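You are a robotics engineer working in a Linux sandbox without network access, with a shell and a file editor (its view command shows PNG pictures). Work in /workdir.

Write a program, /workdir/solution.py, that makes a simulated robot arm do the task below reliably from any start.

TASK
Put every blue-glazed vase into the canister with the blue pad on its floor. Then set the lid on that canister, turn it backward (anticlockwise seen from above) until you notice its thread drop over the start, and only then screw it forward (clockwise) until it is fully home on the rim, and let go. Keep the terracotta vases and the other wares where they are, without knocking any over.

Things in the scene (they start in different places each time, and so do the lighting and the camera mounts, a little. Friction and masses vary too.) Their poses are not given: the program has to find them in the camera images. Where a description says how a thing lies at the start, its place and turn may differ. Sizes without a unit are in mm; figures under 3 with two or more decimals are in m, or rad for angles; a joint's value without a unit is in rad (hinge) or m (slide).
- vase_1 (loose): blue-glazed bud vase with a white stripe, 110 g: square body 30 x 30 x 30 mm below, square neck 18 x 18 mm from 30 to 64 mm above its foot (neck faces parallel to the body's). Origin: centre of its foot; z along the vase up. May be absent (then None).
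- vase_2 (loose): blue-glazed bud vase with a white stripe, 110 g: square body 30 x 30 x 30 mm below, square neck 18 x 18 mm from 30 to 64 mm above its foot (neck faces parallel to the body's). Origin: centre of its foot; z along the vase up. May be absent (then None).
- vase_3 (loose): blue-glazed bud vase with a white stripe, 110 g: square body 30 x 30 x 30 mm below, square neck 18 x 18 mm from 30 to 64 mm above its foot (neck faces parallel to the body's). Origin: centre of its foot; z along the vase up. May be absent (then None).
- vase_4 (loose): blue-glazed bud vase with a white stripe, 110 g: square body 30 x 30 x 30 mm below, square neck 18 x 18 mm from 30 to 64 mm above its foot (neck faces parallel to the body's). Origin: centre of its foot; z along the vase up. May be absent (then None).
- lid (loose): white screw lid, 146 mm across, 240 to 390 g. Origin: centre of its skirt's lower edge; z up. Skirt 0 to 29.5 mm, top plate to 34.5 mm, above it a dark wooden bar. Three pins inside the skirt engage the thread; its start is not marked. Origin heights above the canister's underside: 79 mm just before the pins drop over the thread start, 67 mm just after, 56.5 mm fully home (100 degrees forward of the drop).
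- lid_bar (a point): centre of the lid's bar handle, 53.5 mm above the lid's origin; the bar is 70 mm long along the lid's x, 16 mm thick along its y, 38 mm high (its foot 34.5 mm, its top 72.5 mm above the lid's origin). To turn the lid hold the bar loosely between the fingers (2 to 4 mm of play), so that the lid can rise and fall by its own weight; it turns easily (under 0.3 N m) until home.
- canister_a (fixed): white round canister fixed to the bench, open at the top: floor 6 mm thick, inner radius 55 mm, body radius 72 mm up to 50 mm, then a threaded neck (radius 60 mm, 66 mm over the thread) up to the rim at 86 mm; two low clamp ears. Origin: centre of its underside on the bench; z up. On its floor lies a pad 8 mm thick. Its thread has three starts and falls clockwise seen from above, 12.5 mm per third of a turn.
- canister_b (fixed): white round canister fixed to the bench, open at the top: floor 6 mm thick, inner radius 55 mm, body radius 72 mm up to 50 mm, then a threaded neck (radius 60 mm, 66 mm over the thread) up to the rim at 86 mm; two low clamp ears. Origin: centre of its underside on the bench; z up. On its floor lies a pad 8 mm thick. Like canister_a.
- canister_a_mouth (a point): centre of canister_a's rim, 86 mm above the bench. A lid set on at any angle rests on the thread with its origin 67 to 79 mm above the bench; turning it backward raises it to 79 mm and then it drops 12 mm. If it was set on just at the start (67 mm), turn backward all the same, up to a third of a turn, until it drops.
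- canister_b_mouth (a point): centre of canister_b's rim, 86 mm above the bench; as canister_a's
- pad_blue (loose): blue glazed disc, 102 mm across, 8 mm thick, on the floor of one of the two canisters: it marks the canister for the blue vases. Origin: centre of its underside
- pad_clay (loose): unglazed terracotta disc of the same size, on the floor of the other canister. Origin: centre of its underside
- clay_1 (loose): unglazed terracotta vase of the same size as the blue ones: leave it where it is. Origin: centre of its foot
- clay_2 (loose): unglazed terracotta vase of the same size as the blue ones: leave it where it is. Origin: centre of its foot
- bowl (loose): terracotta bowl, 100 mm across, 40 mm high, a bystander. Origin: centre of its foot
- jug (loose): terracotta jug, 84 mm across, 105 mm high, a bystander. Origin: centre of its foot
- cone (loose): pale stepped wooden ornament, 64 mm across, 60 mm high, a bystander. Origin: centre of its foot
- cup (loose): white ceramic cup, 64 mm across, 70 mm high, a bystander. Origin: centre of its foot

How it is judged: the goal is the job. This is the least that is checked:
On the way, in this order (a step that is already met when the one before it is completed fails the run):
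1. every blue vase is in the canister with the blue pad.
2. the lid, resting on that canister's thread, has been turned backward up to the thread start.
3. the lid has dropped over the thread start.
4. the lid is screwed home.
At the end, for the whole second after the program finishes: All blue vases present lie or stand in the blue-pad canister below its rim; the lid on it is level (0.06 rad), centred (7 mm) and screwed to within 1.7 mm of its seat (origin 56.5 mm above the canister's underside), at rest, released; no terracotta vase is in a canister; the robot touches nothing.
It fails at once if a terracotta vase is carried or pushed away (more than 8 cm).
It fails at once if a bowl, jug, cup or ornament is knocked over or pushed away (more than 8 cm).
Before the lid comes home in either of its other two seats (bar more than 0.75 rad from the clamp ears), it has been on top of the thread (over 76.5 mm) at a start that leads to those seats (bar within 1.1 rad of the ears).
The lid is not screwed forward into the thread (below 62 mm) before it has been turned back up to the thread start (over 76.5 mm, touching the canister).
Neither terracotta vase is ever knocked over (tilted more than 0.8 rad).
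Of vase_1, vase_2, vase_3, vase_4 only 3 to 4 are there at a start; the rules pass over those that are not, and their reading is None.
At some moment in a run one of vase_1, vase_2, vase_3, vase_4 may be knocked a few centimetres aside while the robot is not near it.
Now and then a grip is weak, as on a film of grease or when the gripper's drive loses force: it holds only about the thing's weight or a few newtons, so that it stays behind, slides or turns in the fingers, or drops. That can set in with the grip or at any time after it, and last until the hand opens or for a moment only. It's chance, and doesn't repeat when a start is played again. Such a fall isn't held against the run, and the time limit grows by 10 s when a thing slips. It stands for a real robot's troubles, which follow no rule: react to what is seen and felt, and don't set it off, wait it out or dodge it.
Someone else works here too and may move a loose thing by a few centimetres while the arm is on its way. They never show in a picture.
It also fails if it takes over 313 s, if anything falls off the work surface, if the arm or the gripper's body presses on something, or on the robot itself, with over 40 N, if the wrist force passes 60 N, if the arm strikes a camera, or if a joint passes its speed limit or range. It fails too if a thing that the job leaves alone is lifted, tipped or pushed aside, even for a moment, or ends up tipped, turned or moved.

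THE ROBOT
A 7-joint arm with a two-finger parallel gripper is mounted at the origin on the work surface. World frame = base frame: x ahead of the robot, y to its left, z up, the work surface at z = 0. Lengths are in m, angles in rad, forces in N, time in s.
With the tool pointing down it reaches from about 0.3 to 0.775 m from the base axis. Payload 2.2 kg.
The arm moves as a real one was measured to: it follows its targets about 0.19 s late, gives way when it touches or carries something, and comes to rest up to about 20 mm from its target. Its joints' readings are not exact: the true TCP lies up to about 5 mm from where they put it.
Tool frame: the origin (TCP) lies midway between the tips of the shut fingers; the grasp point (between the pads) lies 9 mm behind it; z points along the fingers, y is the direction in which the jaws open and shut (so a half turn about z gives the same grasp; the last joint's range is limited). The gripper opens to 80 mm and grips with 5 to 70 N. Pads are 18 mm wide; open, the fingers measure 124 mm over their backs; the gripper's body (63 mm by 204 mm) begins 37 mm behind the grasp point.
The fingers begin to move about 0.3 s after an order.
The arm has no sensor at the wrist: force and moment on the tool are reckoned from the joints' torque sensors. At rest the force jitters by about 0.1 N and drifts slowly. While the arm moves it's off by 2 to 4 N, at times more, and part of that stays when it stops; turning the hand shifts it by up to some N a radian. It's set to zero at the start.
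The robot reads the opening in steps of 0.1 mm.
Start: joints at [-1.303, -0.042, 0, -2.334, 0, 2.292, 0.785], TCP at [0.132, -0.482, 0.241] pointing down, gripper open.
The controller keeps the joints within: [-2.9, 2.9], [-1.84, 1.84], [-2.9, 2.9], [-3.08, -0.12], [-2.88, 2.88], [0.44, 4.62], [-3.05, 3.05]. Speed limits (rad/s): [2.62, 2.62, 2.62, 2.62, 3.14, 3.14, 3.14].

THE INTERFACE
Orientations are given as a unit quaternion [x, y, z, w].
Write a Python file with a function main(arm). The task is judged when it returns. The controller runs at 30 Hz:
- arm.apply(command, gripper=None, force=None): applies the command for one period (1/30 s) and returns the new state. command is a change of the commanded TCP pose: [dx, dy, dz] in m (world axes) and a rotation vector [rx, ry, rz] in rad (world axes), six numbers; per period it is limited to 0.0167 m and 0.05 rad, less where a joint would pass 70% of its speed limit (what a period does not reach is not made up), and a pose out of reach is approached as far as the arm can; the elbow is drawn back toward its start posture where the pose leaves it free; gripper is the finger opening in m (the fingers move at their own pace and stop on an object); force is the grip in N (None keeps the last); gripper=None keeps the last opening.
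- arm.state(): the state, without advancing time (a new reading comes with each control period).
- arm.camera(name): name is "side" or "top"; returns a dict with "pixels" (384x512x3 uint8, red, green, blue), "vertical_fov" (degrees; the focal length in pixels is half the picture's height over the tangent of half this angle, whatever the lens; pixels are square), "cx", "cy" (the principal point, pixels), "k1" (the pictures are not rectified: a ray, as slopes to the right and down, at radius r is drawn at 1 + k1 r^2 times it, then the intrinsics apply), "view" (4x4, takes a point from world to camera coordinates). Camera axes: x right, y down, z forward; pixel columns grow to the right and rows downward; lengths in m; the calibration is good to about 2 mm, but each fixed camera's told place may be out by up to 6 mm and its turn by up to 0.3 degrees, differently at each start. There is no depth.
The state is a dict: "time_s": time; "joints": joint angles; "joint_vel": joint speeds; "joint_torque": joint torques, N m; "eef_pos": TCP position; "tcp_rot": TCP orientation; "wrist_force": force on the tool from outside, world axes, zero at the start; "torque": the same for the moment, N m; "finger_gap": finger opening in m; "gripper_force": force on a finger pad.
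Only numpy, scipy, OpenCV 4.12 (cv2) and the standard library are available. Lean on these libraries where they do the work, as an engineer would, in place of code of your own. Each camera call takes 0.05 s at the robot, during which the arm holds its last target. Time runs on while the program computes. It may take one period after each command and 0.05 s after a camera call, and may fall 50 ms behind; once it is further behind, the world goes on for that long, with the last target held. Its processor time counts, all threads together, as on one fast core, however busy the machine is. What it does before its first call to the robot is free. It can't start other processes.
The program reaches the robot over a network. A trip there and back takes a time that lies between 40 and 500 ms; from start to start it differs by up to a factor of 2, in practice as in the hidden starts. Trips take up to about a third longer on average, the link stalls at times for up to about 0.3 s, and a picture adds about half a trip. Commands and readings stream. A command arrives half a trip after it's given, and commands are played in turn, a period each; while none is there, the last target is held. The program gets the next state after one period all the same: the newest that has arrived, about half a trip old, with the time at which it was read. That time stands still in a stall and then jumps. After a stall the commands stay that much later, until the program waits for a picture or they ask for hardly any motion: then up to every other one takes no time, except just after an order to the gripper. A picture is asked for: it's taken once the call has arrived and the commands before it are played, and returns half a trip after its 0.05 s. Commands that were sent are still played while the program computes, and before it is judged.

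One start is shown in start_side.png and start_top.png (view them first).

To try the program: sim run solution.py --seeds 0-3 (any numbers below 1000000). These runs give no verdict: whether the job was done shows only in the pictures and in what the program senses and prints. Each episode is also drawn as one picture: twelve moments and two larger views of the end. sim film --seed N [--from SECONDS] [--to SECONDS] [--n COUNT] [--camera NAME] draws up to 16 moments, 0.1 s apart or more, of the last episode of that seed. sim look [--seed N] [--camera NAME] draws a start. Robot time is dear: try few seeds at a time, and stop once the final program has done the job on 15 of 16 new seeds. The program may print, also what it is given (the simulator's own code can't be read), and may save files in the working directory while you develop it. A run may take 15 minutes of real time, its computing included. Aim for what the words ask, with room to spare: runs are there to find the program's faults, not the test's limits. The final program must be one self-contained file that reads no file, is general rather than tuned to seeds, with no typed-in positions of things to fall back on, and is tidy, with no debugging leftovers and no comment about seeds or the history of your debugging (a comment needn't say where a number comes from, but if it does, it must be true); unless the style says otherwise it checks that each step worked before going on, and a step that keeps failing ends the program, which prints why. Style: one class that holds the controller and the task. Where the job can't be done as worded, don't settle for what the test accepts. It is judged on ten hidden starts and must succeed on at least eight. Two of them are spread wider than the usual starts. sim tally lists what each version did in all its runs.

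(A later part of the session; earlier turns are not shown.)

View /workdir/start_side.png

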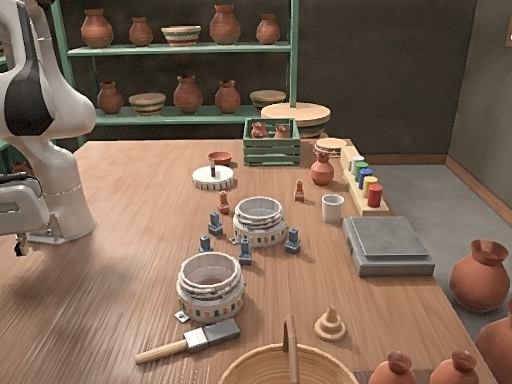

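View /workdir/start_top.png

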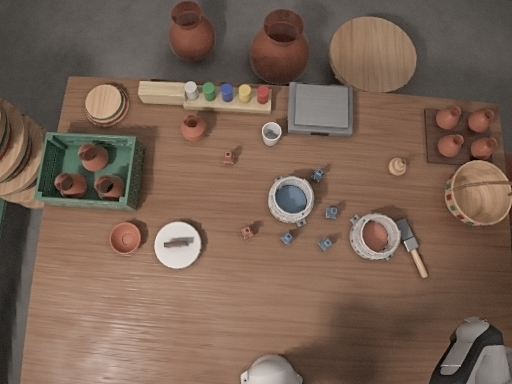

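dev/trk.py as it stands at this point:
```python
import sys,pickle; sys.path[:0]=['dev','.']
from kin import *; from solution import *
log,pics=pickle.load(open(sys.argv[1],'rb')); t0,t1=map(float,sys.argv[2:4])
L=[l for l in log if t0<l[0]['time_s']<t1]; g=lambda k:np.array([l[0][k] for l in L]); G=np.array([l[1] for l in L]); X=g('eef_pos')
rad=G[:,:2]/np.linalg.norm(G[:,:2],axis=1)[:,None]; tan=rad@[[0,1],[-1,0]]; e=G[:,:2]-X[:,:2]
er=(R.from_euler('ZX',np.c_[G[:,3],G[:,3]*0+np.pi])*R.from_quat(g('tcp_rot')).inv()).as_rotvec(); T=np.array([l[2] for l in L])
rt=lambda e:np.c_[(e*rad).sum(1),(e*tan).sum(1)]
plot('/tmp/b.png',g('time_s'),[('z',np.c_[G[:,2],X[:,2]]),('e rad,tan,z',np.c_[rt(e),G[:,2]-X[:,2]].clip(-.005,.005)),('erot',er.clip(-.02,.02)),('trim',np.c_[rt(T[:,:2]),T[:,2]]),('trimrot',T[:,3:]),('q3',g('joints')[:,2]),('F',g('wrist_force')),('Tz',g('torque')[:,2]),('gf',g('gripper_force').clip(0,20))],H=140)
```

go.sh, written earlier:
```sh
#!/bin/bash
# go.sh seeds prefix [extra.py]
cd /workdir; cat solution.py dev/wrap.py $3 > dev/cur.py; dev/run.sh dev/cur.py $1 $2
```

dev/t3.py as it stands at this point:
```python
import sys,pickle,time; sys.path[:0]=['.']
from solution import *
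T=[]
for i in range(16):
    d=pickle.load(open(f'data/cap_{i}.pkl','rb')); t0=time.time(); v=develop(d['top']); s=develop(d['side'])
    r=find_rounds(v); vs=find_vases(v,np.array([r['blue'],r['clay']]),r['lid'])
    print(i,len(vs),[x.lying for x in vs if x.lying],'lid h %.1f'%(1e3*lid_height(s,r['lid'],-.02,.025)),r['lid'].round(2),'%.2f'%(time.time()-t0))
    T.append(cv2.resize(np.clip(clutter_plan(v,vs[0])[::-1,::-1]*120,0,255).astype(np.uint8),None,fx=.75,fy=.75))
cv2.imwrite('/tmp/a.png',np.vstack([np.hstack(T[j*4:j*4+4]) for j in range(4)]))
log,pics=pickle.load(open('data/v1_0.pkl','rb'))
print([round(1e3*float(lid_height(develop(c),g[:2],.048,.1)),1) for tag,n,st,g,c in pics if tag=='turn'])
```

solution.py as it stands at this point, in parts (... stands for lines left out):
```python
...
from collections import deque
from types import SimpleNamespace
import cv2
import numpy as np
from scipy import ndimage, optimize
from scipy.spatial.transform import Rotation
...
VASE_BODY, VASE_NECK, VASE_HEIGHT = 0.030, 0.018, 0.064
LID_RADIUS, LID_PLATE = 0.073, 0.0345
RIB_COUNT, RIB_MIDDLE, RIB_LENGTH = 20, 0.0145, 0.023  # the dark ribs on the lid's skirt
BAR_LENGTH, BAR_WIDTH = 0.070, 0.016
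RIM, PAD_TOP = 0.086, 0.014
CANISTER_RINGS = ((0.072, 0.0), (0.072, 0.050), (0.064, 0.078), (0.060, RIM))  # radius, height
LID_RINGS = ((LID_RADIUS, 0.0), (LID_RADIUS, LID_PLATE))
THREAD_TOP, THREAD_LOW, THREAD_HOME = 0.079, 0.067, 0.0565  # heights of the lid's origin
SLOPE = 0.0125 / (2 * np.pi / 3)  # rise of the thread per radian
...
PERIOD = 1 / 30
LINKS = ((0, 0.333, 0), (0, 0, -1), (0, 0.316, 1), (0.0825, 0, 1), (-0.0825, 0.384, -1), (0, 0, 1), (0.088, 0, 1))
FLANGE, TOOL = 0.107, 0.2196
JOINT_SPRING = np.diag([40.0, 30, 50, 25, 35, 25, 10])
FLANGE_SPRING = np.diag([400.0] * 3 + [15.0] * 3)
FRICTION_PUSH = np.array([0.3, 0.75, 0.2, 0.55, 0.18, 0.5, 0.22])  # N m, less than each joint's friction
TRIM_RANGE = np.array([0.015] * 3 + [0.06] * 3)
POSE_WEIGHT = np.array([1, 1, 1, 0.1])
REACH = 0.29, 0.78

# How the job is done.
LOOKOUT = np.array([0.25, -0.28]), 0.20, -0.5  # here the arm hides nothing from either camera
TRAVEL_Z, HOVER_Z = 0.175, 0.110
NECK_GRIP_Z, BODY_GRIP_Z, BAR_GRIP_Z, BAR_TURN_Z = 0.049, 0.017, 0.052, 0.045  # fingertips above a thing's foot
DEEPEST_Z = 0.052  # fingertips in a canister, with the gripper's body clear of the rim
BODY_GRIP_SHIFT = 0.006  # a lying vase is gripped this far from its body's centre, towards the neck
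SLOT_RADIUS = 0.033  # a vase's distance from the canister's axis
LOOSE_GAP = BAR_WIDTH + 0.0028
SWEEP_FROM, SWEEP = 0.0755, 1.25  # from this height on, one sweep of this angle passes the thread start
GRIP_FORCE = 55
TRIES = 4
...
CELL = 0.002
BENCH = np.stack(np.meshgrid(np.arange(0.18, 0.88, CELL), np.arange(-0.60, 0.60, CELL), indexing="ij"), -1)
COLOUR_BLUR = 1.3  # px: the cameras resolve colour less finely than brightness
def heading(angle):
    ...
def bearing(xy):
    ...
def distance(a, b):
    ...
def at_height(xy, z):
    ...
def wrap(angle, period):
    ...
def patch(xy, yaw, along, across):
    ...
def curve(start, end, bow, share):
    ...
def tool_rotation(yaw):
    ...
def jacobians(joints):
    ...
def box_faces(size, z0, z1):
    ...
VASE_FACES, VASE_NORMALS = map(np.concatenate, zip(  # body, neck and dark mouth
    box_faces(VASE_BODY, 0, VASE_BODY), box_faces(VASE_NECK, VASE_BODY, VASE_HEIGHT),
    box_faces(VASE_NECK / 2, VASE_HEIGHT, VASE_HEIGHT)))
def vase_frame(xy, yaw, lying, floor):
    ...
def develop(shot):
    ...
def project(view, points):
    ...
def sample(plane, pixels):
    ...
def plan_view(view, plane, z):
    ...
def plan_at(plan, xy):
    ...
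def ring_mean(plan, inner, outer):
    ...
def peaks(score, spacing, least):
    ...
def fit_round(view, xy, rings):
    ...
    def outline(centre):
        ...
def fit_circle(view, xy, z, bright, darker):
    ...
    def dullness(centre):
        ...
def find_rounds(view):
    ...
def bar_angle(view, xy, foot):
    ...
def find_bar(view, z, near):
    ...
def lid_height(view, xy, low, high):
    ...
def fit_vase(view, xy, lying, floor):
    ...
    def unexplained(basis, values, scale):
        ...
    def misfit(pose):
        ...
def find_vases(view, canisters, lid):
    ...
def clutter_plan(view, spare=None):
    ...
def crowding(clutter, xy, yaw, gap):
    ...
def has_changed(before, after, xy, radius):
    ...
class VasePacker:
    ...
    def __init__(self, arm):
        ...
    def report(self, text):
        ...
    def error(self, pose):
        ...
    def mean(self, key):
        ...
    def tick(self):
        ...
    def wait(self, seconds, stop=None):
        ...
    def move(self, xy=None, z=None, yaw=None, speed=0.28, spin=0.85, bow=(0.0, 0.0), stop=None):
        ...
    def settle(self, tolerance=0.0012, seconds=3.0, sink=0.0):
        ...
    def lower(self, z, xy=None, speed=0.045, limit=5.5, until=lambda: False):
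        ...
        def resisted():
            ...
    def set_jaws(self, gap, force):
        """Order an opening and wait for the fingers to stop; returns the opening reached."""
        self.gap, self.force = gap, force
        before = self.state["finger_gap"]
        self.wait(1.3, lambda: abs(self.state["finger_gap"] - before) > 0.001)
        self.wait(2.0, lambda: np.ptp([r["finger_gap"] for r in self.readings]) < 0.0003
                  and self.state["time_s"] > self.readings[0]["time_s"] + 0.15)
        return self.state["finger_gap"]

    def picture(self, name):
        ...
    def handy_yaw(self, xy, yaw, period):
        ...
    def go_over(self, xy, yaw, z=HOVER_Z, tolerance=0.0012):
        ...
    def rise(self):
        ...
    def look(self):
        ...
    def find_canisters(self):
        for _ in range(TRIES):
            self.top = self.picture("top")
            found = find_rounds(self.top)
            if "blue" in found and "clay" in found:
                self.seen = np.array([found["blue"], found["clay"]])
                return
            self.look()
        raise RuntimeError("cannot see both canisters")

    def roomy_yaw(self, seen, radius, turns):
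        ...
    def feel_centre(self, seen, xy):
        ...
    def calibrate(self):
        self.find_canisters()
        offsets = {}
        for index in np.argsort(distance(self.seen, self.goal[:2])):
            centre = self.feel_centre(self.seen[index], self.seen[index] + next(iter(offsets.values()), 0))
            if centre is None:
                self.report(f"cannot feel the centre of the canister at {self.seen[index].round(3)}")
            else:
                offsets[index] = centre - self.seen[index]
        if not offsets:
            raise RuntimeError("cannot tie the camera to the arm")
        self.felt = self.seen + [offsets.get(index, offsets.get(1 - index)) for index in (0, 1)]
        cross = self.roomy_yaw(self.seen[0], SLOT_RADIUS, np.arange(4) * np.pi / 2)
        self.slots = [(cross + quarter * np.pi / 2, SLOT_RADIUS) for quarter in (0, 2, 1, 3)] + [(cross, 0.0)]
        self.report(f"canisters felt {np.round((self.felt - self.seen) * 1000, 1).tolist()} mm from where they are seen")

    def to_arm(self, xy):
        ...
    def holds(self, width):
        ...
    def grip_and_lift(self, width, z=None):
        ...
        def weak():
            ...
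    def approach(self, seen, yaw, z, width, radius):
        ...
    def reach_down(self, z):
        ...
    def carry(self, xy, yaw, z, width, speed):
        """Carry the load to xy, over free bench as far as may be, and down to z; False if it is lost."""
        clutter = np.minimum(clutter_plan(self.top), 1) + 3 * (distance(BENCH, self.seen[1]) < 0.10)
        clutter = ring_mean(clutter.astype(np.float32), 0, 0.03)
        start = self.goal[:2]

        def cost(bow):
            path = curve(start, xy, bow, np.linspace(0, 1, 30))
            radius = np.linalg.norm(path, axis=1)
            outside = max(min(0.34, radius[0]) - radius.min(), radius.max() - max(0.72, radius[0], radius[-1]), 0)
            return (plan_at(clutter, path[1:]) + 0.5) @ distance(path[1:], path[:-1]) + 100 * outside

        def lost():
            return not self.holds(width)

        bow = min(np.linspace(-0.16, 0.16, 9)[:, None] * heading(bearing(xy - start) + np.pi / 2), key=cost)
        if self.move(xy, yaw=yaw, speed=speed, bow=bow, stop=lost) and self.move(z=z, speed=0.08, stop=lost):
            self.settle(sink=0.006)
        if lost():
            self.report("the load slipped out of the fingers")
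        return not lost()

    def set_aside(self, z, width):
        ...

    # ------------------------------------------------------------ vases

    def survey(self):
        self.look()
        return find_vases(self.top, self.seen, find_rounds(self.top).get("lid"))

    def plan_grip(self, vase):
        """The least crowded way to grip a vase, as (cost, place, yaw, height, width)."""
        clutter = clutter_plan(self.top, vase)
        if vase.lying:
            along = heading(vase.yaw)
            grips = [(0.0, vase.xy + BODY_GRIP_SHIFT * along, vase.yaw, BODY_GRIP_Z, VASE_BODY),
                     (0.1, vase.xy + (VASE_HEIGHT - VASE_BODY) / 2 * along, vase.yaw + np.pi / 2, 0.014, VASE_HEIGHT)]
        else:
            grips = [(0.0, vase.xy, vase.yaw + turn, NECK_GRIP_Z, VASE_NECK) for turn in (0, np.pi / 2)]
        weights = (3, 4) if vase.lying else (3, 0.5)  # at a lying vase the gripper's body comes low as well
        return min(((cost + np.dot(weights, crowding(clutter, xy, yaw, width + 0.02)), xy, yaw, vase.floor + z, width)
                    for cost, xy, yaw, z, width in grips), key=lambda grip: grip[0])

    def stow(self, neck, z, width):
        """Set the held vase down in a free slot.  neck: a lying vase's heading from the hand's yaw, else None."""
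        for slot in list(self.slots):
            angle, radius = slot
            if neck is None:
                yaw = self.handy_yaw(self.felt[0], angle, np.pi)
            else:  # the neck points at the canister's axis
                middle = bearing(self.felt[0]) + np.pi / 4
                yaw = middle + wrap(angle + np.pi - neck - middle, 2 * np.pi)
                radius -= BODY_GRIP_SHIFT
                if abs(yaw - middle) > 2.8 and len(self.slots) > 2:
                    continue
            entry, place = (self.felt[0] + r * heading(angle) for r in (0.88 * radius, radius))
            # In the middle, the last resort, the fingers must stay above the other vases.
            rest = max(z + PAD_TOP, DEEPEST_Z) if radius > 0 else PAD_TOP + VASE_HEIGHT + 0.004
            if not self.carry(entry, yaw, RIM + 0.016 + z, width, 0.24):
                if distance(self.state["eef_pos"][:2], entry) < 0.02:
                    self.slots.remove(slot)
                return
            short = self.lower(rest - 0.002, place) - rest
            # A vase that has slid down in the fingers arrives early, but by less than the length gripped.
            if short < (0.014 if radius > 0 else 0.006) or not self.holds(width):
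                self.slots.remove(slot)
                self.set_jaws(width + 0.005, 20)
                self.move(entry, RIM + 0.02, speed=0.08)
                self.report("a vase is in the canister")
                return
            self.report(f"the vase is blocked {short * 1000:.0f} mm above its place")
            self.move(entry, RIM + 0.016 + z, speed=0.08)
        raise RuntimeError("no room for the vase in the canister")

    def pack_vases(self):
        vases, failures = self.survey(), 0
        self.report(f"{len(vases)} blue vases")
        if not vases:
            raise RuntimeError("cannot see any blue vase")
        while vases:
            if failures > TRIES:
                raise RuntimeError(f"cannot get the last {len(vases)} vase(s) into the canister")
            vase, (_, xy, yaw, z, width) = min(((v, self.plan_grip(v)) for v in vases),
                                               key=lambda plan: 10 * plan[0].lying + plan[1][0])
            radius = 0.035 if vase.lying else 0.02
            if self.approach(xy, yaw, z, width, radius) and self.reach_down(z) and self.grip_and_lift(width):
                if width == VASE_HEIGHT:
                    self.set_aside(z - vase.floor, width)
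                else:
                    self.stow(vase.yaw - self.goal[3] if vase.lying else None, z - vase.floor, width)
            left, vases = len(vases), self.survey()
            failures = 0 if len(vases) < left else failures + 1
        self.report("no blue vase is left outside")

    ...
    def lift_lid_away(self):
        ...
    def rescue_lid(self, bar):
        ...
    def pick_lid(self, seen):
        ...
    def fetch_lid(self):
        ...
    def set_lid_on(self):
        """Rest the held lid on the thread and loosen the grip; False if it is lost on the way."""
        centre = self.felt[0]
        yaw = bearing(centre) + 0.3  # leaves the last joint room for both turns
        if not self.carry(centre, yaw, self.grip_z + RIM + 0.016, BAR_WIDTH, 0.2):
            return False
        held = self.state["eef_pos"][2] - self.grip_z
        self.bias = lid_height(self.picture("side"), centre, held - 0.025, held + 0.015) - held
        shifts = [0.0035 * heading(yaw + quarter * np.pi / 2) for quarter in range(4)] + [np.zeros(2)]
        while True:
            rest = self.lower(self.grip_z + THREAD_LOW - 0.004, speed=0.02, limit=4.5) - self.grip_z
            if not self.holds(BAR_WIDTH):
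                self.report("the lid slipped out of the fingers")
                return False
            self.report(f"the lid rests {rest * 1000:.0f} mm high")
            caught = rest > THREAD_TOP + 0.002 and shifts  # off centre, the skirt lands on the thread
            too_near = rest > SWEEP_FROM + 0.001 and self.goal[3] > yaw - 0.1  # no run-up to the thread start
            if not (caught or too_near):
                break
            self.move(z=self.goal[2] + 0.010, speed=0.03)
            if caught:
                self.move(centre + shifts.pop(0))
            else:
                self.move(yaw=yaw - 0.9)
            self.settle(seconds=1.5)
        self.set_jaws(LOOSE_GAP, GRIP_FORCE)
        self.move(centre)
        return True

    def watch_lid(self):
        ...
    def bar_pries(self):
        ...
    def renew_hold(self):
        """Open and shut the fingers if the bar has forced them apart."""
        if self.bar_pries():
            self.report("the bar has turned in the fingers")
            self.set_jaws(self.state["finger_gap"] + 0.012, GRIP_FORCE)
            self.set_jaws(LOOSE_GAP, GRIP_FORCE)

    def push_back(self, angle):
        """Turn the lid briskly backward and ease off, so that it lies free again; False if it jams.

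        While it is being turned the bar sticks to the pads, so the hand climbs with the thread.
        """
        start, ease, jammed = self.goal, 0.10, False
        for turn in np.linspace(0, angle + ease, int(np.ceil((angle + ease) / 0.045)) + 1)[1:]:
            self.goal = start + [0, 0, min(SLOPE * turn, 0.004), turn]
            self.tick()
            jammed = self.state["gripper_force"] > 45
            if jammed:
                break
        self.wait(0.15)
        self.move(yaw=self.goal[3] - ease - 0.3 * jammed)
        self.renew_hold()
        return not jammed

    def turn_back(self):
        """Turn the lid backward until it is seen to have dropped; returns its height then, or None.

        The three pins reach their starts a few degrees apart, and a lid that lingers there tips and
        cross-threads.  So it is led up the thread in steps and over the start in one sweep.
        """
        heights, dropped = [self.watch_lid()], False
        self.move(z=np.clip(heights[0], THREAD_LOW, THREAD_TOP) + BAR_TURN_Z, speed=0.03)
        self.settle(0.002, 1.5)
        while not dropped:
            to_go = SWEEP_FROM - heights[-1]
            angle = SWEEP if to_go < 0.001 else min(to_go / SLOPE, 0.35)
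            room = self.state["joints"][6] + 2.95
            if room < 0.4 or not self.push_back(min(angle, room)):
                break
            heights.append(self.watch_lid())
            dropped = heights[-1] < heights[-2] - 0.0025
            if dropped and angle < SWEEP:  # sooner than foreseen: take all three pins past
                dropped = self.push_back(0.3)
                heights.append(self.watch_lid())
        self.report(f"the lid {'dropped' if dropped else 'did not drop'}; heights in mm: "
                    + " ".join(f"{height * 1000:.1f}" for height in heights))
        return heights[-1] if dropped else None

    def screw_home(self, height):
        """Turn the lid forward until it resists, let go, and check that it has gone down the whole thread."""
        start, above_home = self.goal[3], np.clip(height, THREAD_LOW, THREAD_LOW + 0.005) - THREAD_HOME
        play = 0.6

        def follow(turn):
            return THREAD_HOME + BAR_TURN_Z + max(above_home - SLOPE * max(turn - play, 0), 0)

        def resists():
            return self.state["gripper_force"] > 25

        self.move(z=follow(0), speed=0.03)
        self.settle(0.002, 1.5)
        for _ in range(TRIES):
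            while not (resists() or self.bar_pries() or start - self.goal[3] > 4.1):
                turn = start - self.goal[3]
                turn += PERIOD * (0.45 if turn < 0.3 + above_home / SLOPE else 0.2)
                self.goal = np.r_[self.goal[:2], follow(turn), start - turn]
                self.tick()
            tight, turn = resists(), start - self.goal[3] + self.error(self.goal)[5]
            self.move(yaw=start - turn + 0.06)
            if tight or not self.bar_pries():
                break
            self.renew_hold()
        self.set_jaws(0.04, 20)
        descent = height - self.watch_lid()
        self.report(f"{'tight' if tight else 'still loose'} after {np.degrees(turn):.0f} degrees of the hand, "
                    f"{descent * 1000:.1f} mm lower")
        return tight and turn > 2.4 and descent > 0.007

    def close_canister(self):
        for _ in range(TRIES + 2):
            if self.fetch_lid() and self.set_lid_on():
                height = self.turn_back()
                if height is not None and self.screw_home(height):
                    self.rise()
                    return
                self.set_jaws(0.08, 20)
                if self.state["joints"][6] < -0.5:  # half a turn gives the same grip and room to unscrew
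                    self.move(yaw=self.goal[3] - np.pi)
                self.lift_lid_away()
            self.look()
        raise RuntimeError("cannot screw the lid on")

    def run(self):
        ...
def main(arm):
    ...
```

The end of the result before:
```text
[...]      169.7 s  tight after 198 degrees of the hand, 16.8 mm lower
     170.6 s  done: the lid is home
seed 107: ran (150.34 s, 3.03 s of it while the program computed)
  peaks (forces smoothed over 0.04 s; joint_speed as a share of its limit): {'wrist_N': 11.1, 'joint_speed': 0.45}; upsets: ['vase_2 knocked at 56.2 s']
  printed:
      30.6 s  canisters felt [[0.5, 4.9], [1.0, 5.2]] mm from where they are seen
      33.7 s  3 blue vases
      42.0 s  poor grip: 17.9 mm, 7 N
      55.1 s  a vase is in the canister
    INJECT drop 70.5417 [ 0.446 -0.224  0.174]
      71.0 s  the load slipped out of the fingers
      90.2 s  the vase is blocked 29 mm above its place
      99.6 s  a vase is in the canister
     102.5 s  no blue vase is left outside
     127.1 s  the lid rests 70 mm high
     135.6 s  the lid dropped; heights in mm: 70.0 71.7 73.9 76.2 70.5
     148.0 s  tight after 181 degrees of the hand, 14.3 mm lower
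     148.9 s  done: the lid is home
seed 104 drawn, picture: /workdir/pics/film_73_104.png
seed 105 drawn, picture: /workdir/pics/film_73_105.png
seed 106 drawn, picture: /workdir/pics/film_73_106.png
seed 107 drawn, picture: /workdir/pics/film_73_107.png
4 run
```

```bash
cd /workdir; cat > dev/tops.py <<'E'
import sys,pickle,glob; sys.path[:0]=['.']
from solution import *
rows=[]
for f in sys.argv[1:]:
    log,pics=pickle.load(open(f,'rb')); T=[]; c0=None
    for tag,n,st,g,c in pics:
        if n=='top':
            v=develop(c)
            if c0 is None: c0=find_rounds(v)['blue']
            u=project(v,np.r_[c0,.05]).round().astype(int); w=42
            im=cv2.resize(c['pixels'][u[1]-w:u[1]+w,u[0]-w:u[0]+w,::-1],(270,270),interpolation=cv2.INTER_CUBIC); cv2.putText(im,'%.0f'%st['time_s'],(3,14),0,.5,(255,255,255)); T.append(im)
    T=T[2:9]; rows.append(np.hstack(T+[T[0]*0]*(7-len(T))))
cv2.imwrite('/tmp/a.png',np.vstack(rows))
E
ls data/e_*; python3 dev/tops.py data/e_*.pkl
```

View /tmp/a.png

View /workdir/pics/film_73_104.png

```text
data/e_105.pkl
data/e_106.pkl
data/e_107.pkl
```

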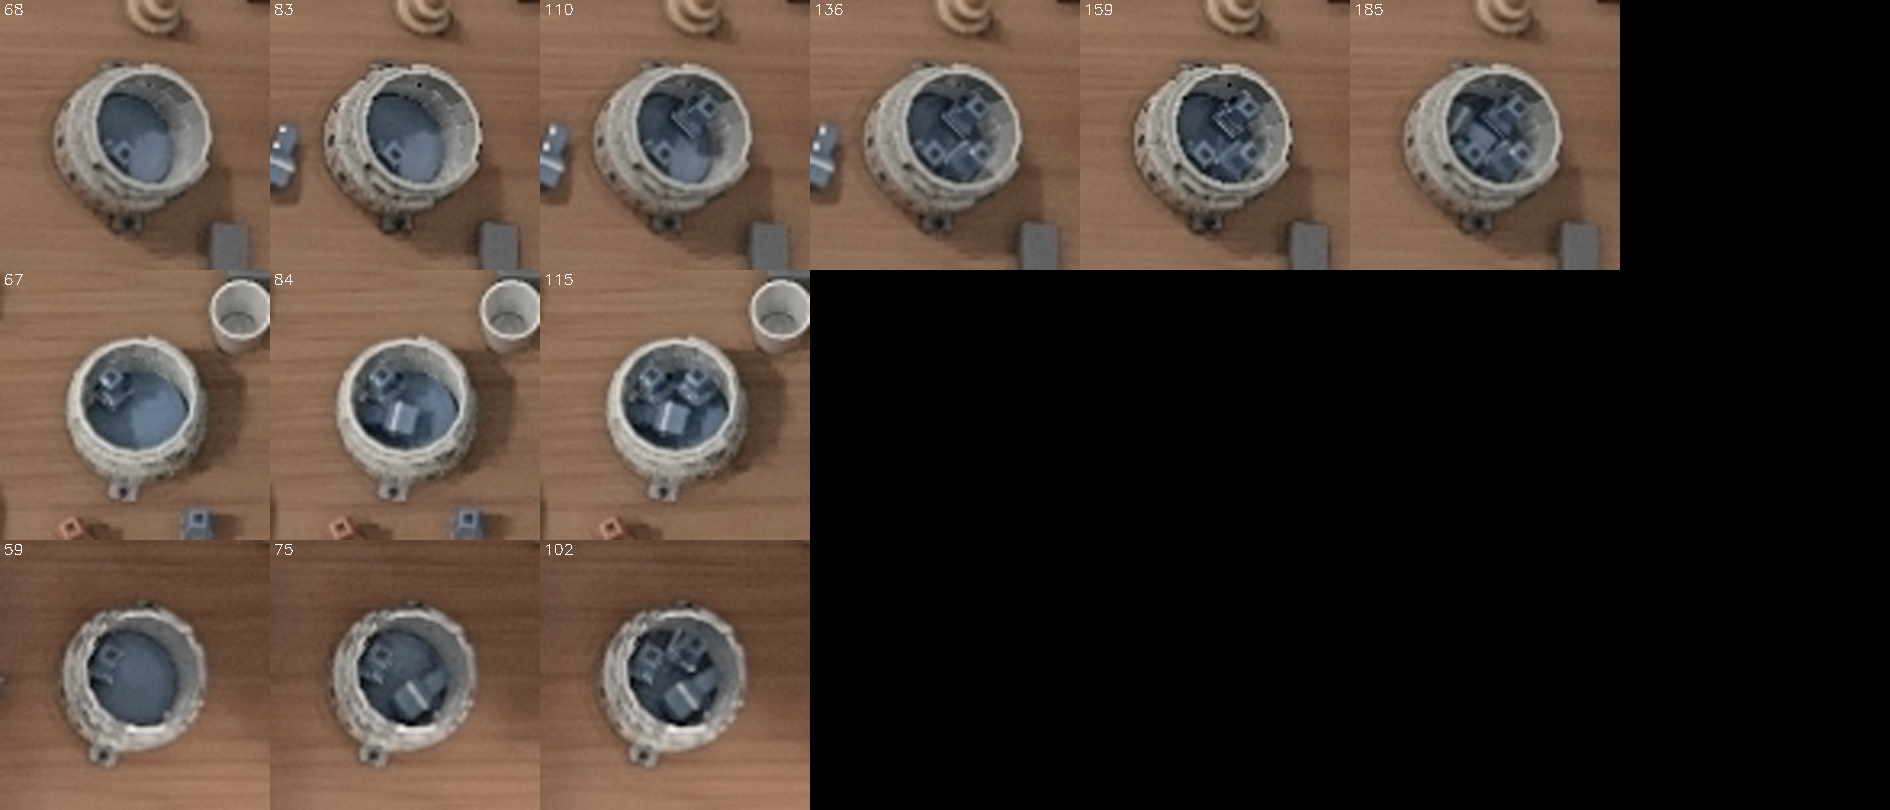

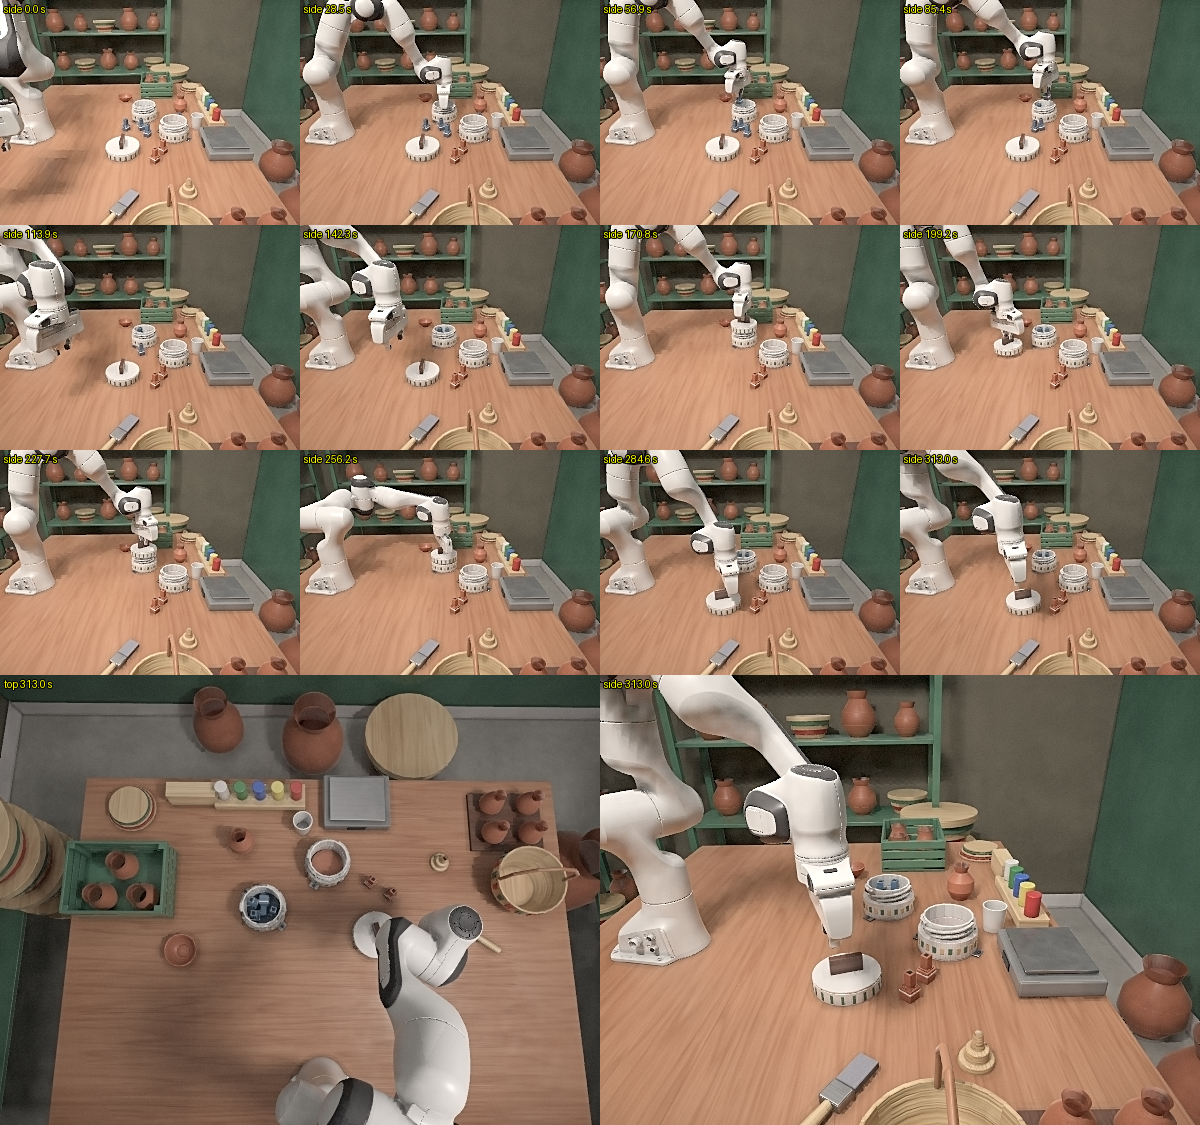

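```bash
cd /workdir; python3 dev/trk.py data/e_105.pkl 189 226; python3 - <<'E'
import pickle,numpy as np
for s in (105,106,107):
    log,pics=pickle.load(open(f'data/e_{s}.pkl','rb'))
    print(s,[(round(a[0]['time_s']),round(a[0]['finger_gap']*1e3,1),((a[0]['eef_pos']-a[1][:3])*1e3).round(1).tolist(),round(float(a[1][3]),2)) for a,b in zip(log,log[1:]) if (a[3][0]==.08 and b[3][0]==.04) or (a[3][0]==0 and b[3][0]==.08)])
E
```

View /tmp/b.png

```text
105 [(8, 59.8, [-7.0, -10.6, -2.6], -0.79), (14, 59.9, [2.7, -4.0, -2.6], 0.79), (25, 61.3, [-1.6, 2.9, 1.5], 0.52), (31, 59.6, [-0.2, -0.5, -2.6], 2.09), (153, 63.6, [0.5, -0.2, 1.6], -1.95), (193, 69.7, [0.1, 0.3, -1.1], 0.44), (195, 80.0, [4.4, -0.0, -13.1], 0.44)]
106 [(10, 60.3, [2.5, 1.7, -0.8], -1.05), (15, 60.2, [-1.8, 0.3, -1.2], 0.52), (25, 61.2, [0.3, 1.1, 1.2], 0.52), (30, 59.9, [-0.1, -0.8, -3.8], 2.09), (123, 69.7, [0.3, -0.0, -0.0], 0.86), (125, 80.0, [2.9, -1.6, -15.7], 0.86)]
107 [(8, 58.9, [1.6, 0.9, -1.2], -1.31), (14, 59.8, [-0.9, 4.5, -1.7], 0.26), (23, 61.0, [0.4, 0.1, 0.7], 0.26), (28, 59.9, [0.4, 0.8, -1.7], -1.31), (111, 69.7, [-0.6, 0.3, -0.4], -1.15), (112, 80.0, [3.0, 1.3, -13.5], -1.15)]
```

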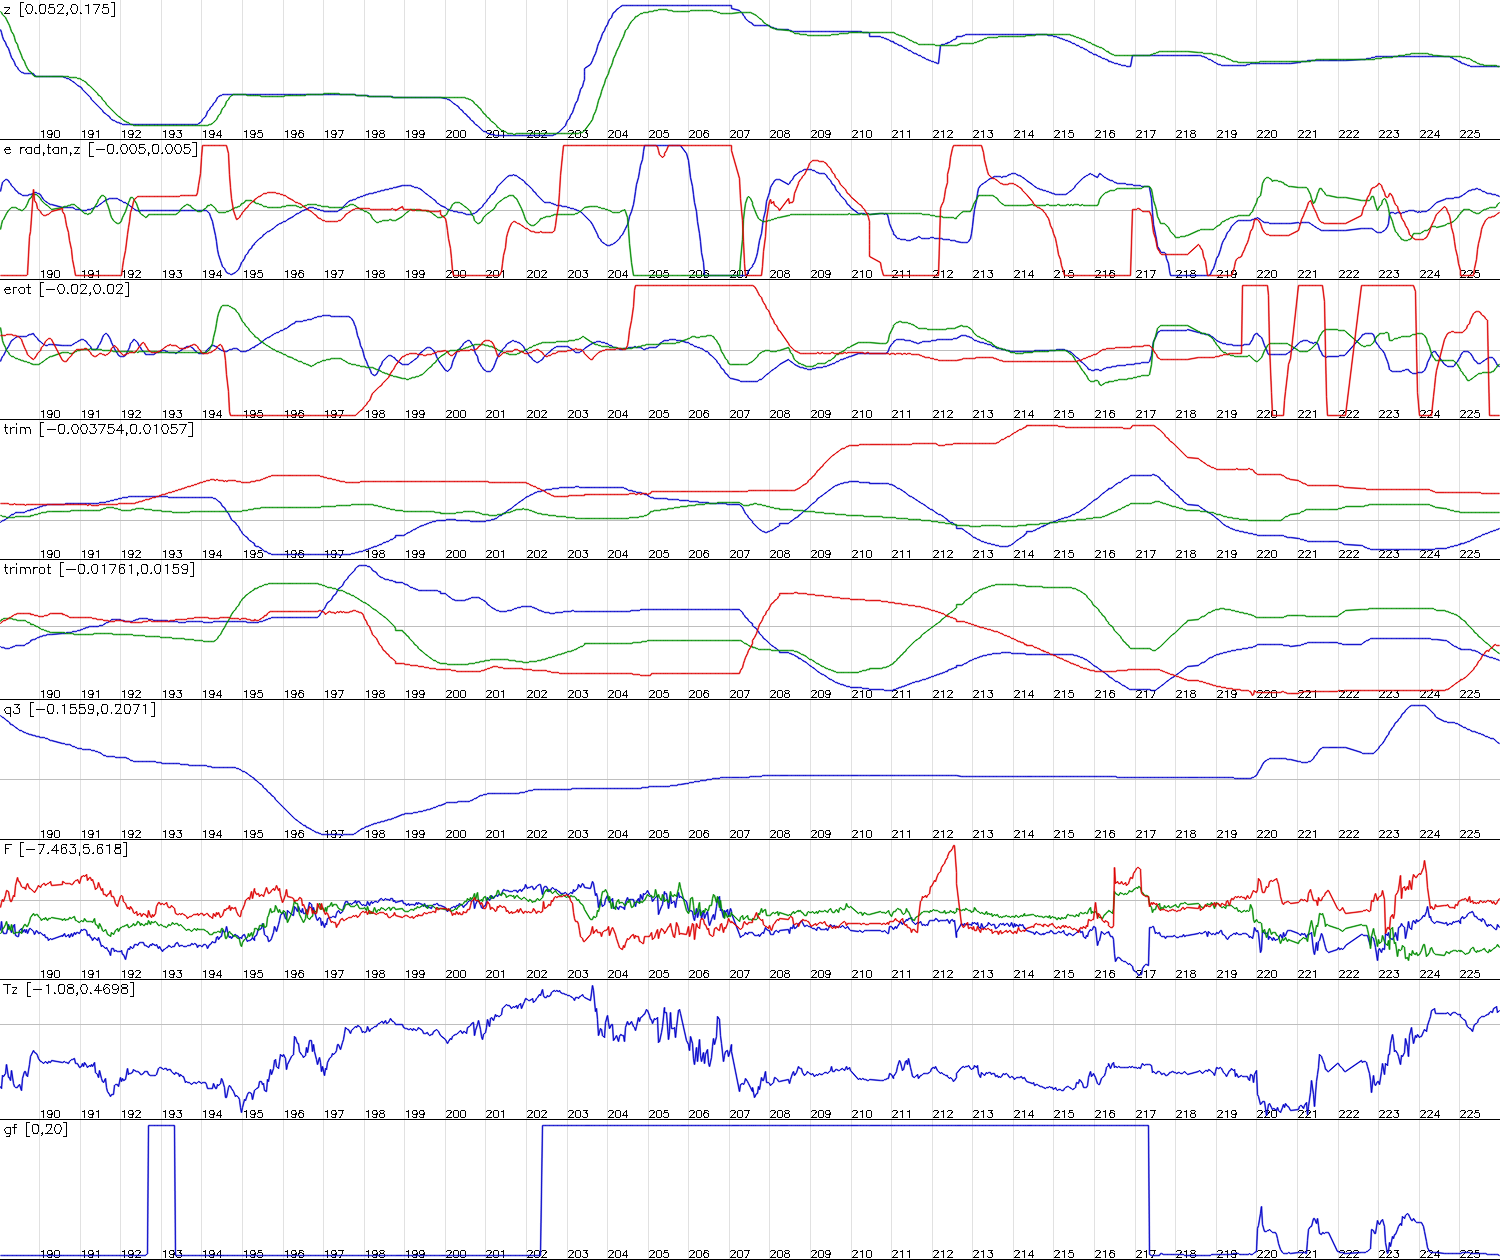

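```bash
cd /workdir; python3 - <<'E'
s=open('solution.py').read()
def rep(a,b):
    global s
    assert s.count(a)==1,(s.count(a),a); s=s.replace(a,b)
def between(a,b,new):
    global s
    i=s.index(a); j=s.index(b,i); s=s[:i]+new+s[j:]
rep("self.wait(1.3, lambda","self.wait(1.6, lambda")
rep("+ 3 * (distance(BENCH, self.seen[1]) < 0.10)","+ 3 * (distance(BENCH[..., None, :], self.seen).min(-1) < 0.08)")
rep('''        cross = self.roomy_yaw(self.seen[0], SLOT_RADIUS, np.arange(4) * np.pi / 2)
        self.slots = [(cross + quarter * np.pi / 2, SLOT_RADIUS) for quarter in (0, 2, 1, 3)] + [(cross, 0.0)]
''','')
rep('''    def plan_grip(self''','''    def plan_slots(self, vases):
        """Four places round the wall, the far ones first so that no load passes over a vase; then the middle."""
        quarters = np.arange(4) * np.pi / 2
        angles = self.roomy_yaw(self.seen[0], SLOT_RADIUS, quarters) + quarters
        towards = np.mean([vase.xy for vase in vases], 0) - self.seen[0]
        self.slots = [(angle, SLOT_RADIUS) for angle in sorted(angles, key=lambda angle: heading(angle) @ towards)]
        self.slots.append((angles[0], 0.0))

    def plan_grip(self''')
rep('''            raise RuntimeError("cannot see any blue vase")
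''','''            raise RuntimeError("cannot see any blue vase")
        self.plan_slots(vases)
''')
rep('''            self.move(entry, RIM + 0.016 + z, speed=0.08)
''','''            self.slots.append(self.slots.pop(self.slots.index(slot)))
            self.move(entry, RIM + 0.016 + z, speed=0.08)
''')
rep('''        shifts = [0.0035''','''        self.move(z=self.grip_z + RIM + 0.004, speed=0.02)
        self.settle(seconds=2.0, sink=0.003)
        shifts = [0.0035''')
rep('''    def push_back(self''','''    def unwind_wrist(self, gap):
        """Let go of the bar, give the hand half a turn towards the middle of its range, and close to gap."""
        turn = np.pi * np.sign(self.state["joints"][6])
        self.set_jaws(0.08, GRIP_FORCE)
        self.move(yaw=self.goal[3] + turn)
        self.settle(0.002, 1.5)
        self.set_jaws(gap, GRIP_FORCE)
        return turn

    def push_back(self''')
between("        while not dropped:","            heights.append(self.watch_lid())",'''        turned = 0.0
        while not dropped and turned < 4.0:
            to_go = SWEEP_FROM - heights[-1]
            angle = SWEEP if to_go < 0.001 else min(to_go / SLOPE, 0.35)
            turned += angle
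            if self.state["joints"][6] - angle < -WRIST_RANGE:
                self.unwind_wrist(LOOSE_GAP)
            if not self.push_back(angle):
                break
''')
rep('''        for _ in range(TRIES):
            while not (resists() or self.bar_pries() or start - self.goal[3] > 4.1):''','''        def wrist_spent():
            return self.state["joints"][6] > WRIST_RANGE

        for _ in range(TRIES):
            while not (resists() or self.bar_pries() or wrist_spent() or start - self.goal[3] > 4.5):''')
rep('''            self.move(yaw=start - turn + 0.06)
            if tight or not self.bar_pries():
                break
            self.renew_hold()
''','''            spent = wrist_spent()
            self.move(yaw=start - turn + 0.06)
            if tight or not (spent or self.bar_pries()):
                break
            if spent:
                start += self.unwind_wrist(LOOSE_GAP)
            self.renew_hold()
''')
rep('''                self.set_jaws(0.08, 20)
                if self.state["joints"][6] < -0.5:  # half a turn gives the same grip and room to unscrew
                    self.move(yaw=self.goal[3] - np.pi)
''','''                if self.state["joints"][6] < -0.5:
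                    self.unwind_wrist(0.04)
                else:
                    self.set_jaws(0.04, 20)
''')
rep("REACH = 0.29, 0.78","REACH = 0.29, 0.78\nWRIST_RANGE = 2.8  # the last joint is kept within this")
open('solution.py','w').write(s)
E
cat > dev/x_delay.py <<'E'
# extra link delay: readings arrive 10 periods later, pictures cost that much more
class Slow:
    def __init__(s,a): s.a=a; s.q=deque([a.state()],maxlen=11); s.g=(None,None)
    def state(s): return s.q[0]
    def apply(s,c,gripper=None,force=None): s.g=(gripper,force); s.q.append(s.a.apply(c,gripper=gripper,force=force)); return s.q[0]
    def camera(s,n):
        c=s.a.camera(n)
        for _ in range(12): s.apply(np.zeros(6),*s.g)
        return c
def setup(r): r.a=Slow(r.a)
E
cat > dev/x_ldrop.py <<'E'
# lid only; opens the fingers once while the lid is carried, when it is within DIST of the canister
def setup(r):
    st=dict(t=None)
    def hook(p,g,f):
        s=p.state
        if st['t'] is None and g==0.0 and abs(s['finger_gap']-.016)<.001 and s['eef_pos'][2]>.15:
            DIST=[.02,.09,.16][int(p.seen[0][0]*100)%3]
            if distance(s['eef_pos'][:2],p.felt[0])<DIST+.05*(DIST>.05): st['t']=s['time_s']; print('INJECT lid drop',DIST,s['time_s'],s['eef_pos'].round(3),p.felt[0].round(3))
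        if st['t'] is not None and s['time_s']<st['t']+.45: return .03,f
        return g,f
    r.hook=hook
class Packer(VasePacker):
    def run(s): s.calibrate(); s.look(); s.close_canister(); s.report('done')
E
dev/go.sh 108-109 f dev/x_delay.py; dev/go.sh 110-113 g dev/x_ldrop.py
```

```text
seed 108: ran (197.85 s, 3.08 s of it while the program computed)
  peaks (forces smoothed over 0.04 s; joint_speed as a share of its limit): {'wrist_N': 15.17, 'joint_speed': 0.4}; upsets: ['vase_1 was moved 27 mm at 20.5 s', 'vase_2 knocked at 54.0 s']
  printed:
      35.1 s  canisters felt [[-0.3, 2.0], [0.4, 1.7]] mm from where they are seen
      39.4 s  3 blue vases
      61.9 s  a vase is in the canister
      80.7 s  poor grip: 29.8 mm, 15 N
      99.6 s  a vase is in the canister
     132.6 s  a vase is in the canister
     136.5 s  no blue vase is left outside
     169.3 s  the lid rests 80 mm high
     175.4 s  the lid rests 75 mm high
     182.6 s  the lid dropped; heights in mm: 75.5 67.3
     195.2 s  tight after 152 degrees of the hand, 7.6 mm lower
     196.1 s  done: the lid is home
seed 109: ran (192.81 s, 3.98 s of it while the program computed)
  peaks (forces smoothed over 0.04 s; joint_speed as a share of its limit): {'wrist_N': 8.95, 'joint_speed': 0.43}
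  printed:
      43.1 s  canisters felt [[3.2, 8.4], [4.7, 8.1]] mm from where they are seen
      48.0 s  3 blue vases
      70.0 s  a vase is in the canister
      96.8 s  a vase is in the canister
     123.8 s  a vase is in the canister
     128.0 s  no blue vase is left outside
     161.0 s  the lid rests 77 mm high
     167.1 s  the lid rests 71 mm high
     177.2 s  the lid dropped; heights in mm: 72.6 73.1 76.0 70.3
     190.1 s  tight after 170 degrees of the hand, 11.1 mm lower
     191.0 s  done: the lid is home
seed 108 drawn, picture: /workdir/pics/film_75_108.png
seed 109 drawn, picture: /workdir/pics/film_75_109.png
2 run
seed 110: ran (148.2 s, 1.61 s of it while the program computed)
  peaks (forces smoothed over 0.04 s; joint_speed as a share of its limit): {'wrist_N': 15.43, 'joint_speed': 0.42}; upsets: ['vase_3 knocked at 60.5 s']
  printed:
      38.9 s  canisters felt [[13.0, -0.8], [13.4, 0.1]] mm from where they are seen
    INJECT lid drop 0.02 64.8583 [0.626 0.081 0.17 ] [0.619 0.098]
      65.4 s  the load slipped out of the fingers
      69.2 s  the lid does not lie flat on the bench
     120.5 s  the lid rests 79 mm high
     126.5 s  the lid rests 74 mm high
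     133.7 s  the lid dropped; heights in mm: 72.8 72.9 75.7 71.1
     145.8 s  tight after 186 degrees of the hand, 15.3 mm lower
     146.7 s  done
seed 111: ran (144.36 s, 1.57 s of it while the program computed)
  peaks (forces smoothed over 0.04 s; joint_speed as a share of its limit): {'wrist_N': 31.22, 'joint_speed': 0.42}; upsets: ['vase_1 knocked at 22.6 s']
  printed:
      37.7 s  canisters felt [[0.5, 7.7], [1.2, 7.0]] mm from where they are seen
    INJECT lid drop 0.16 60.9667 [ 0.414 -0.028  0.173] [0.413 0.178]
      61.6 s  the load slipped out of the fingers
      64.7 s  the lid does not lie flat on the bench
     117.8 s  the lid rests 67 mm high
     129.1 s  the lid dropped; heights in mm: 67.7 70.1 72.3 73.9 75.6 69.9
     142.1 s  tight after 183 degrees of the hand, 14.2 mm lower
     143.0 s  done
seed 112: ran (171.3 s, 1.58 s of it while the program computed)
  peaks (forces smoothed over 0.04 s; joint_speed as a share of its limit): {'wrist_N': 14.34, 'joint_speed': 0.48}; upsets: ['vase_1 knocked at 53.8 s']
  printed:
      31.6 s  canisters felt [[-0.1, -6.8], [-0.6, -6.7]] mm from where they are seen
    INJECT lid drop 0.09 56.4333 [0.434 0.112 0.175] [0.529 0.212]
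      57.1 s  the load slipped out of the fingers
      78.1 s  poor grip: 0.5 mm, 0 N
      88.9 s  the hand is blocked on its way down
      97.2 s  poor grip: 0.5 mm, 0 N
     108.4 s  the hand is blocked on its way down
     117.5 s  poor grip: 0.5 mm, 0 N
     142.4 s  poor grip: 0.5 mm, 0 N
     164.4 s  poor grip: 0.5 mm, 0 N
     169.8 s  stopped: cannot screw the lid on
seed 113: ran (174.66 s, 1.67 s of it while the program computed)
  peaks (forces smoothed over 0.04 s; joint_speed as a share of its limit): {'wrist_N': 20.53, 'joint_speed': 0.34}
  printed:
      34.3 s  canisters felt [[-4.3, -4.4], [-3.8, -2.9]] mm from where they are seen
    INJECT lid drop 0.16 62.5167 [ 0.476 -0.172  0.176] [ 0.652 -0.286]
      63.1 s  the load slipped out of the fingers
      83.2 s  poor grip: 0.5 mm, 0 N
     103.9 s  the hand is blocked on its way down
     124.3 s  poor grip: 0.5 mm, 0 N
     146.5 s  poor grip: 0.5 mm, 0 N
     168.7 s  poor grip: 0.5 mm, 0 N
     173.2 s  stopped: cannot screw the lid on
seed 110 drawn, picture: /workdir/pics/film_79_110.png
seed 111 drawn, picture: /workdir/pics/film_79_111.png
seed 112 drawn, picture: /workdir/pics/film_79_112.png
seed 113 drawn, picture: /workdir/pics/film_79_113.png
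4 run
```

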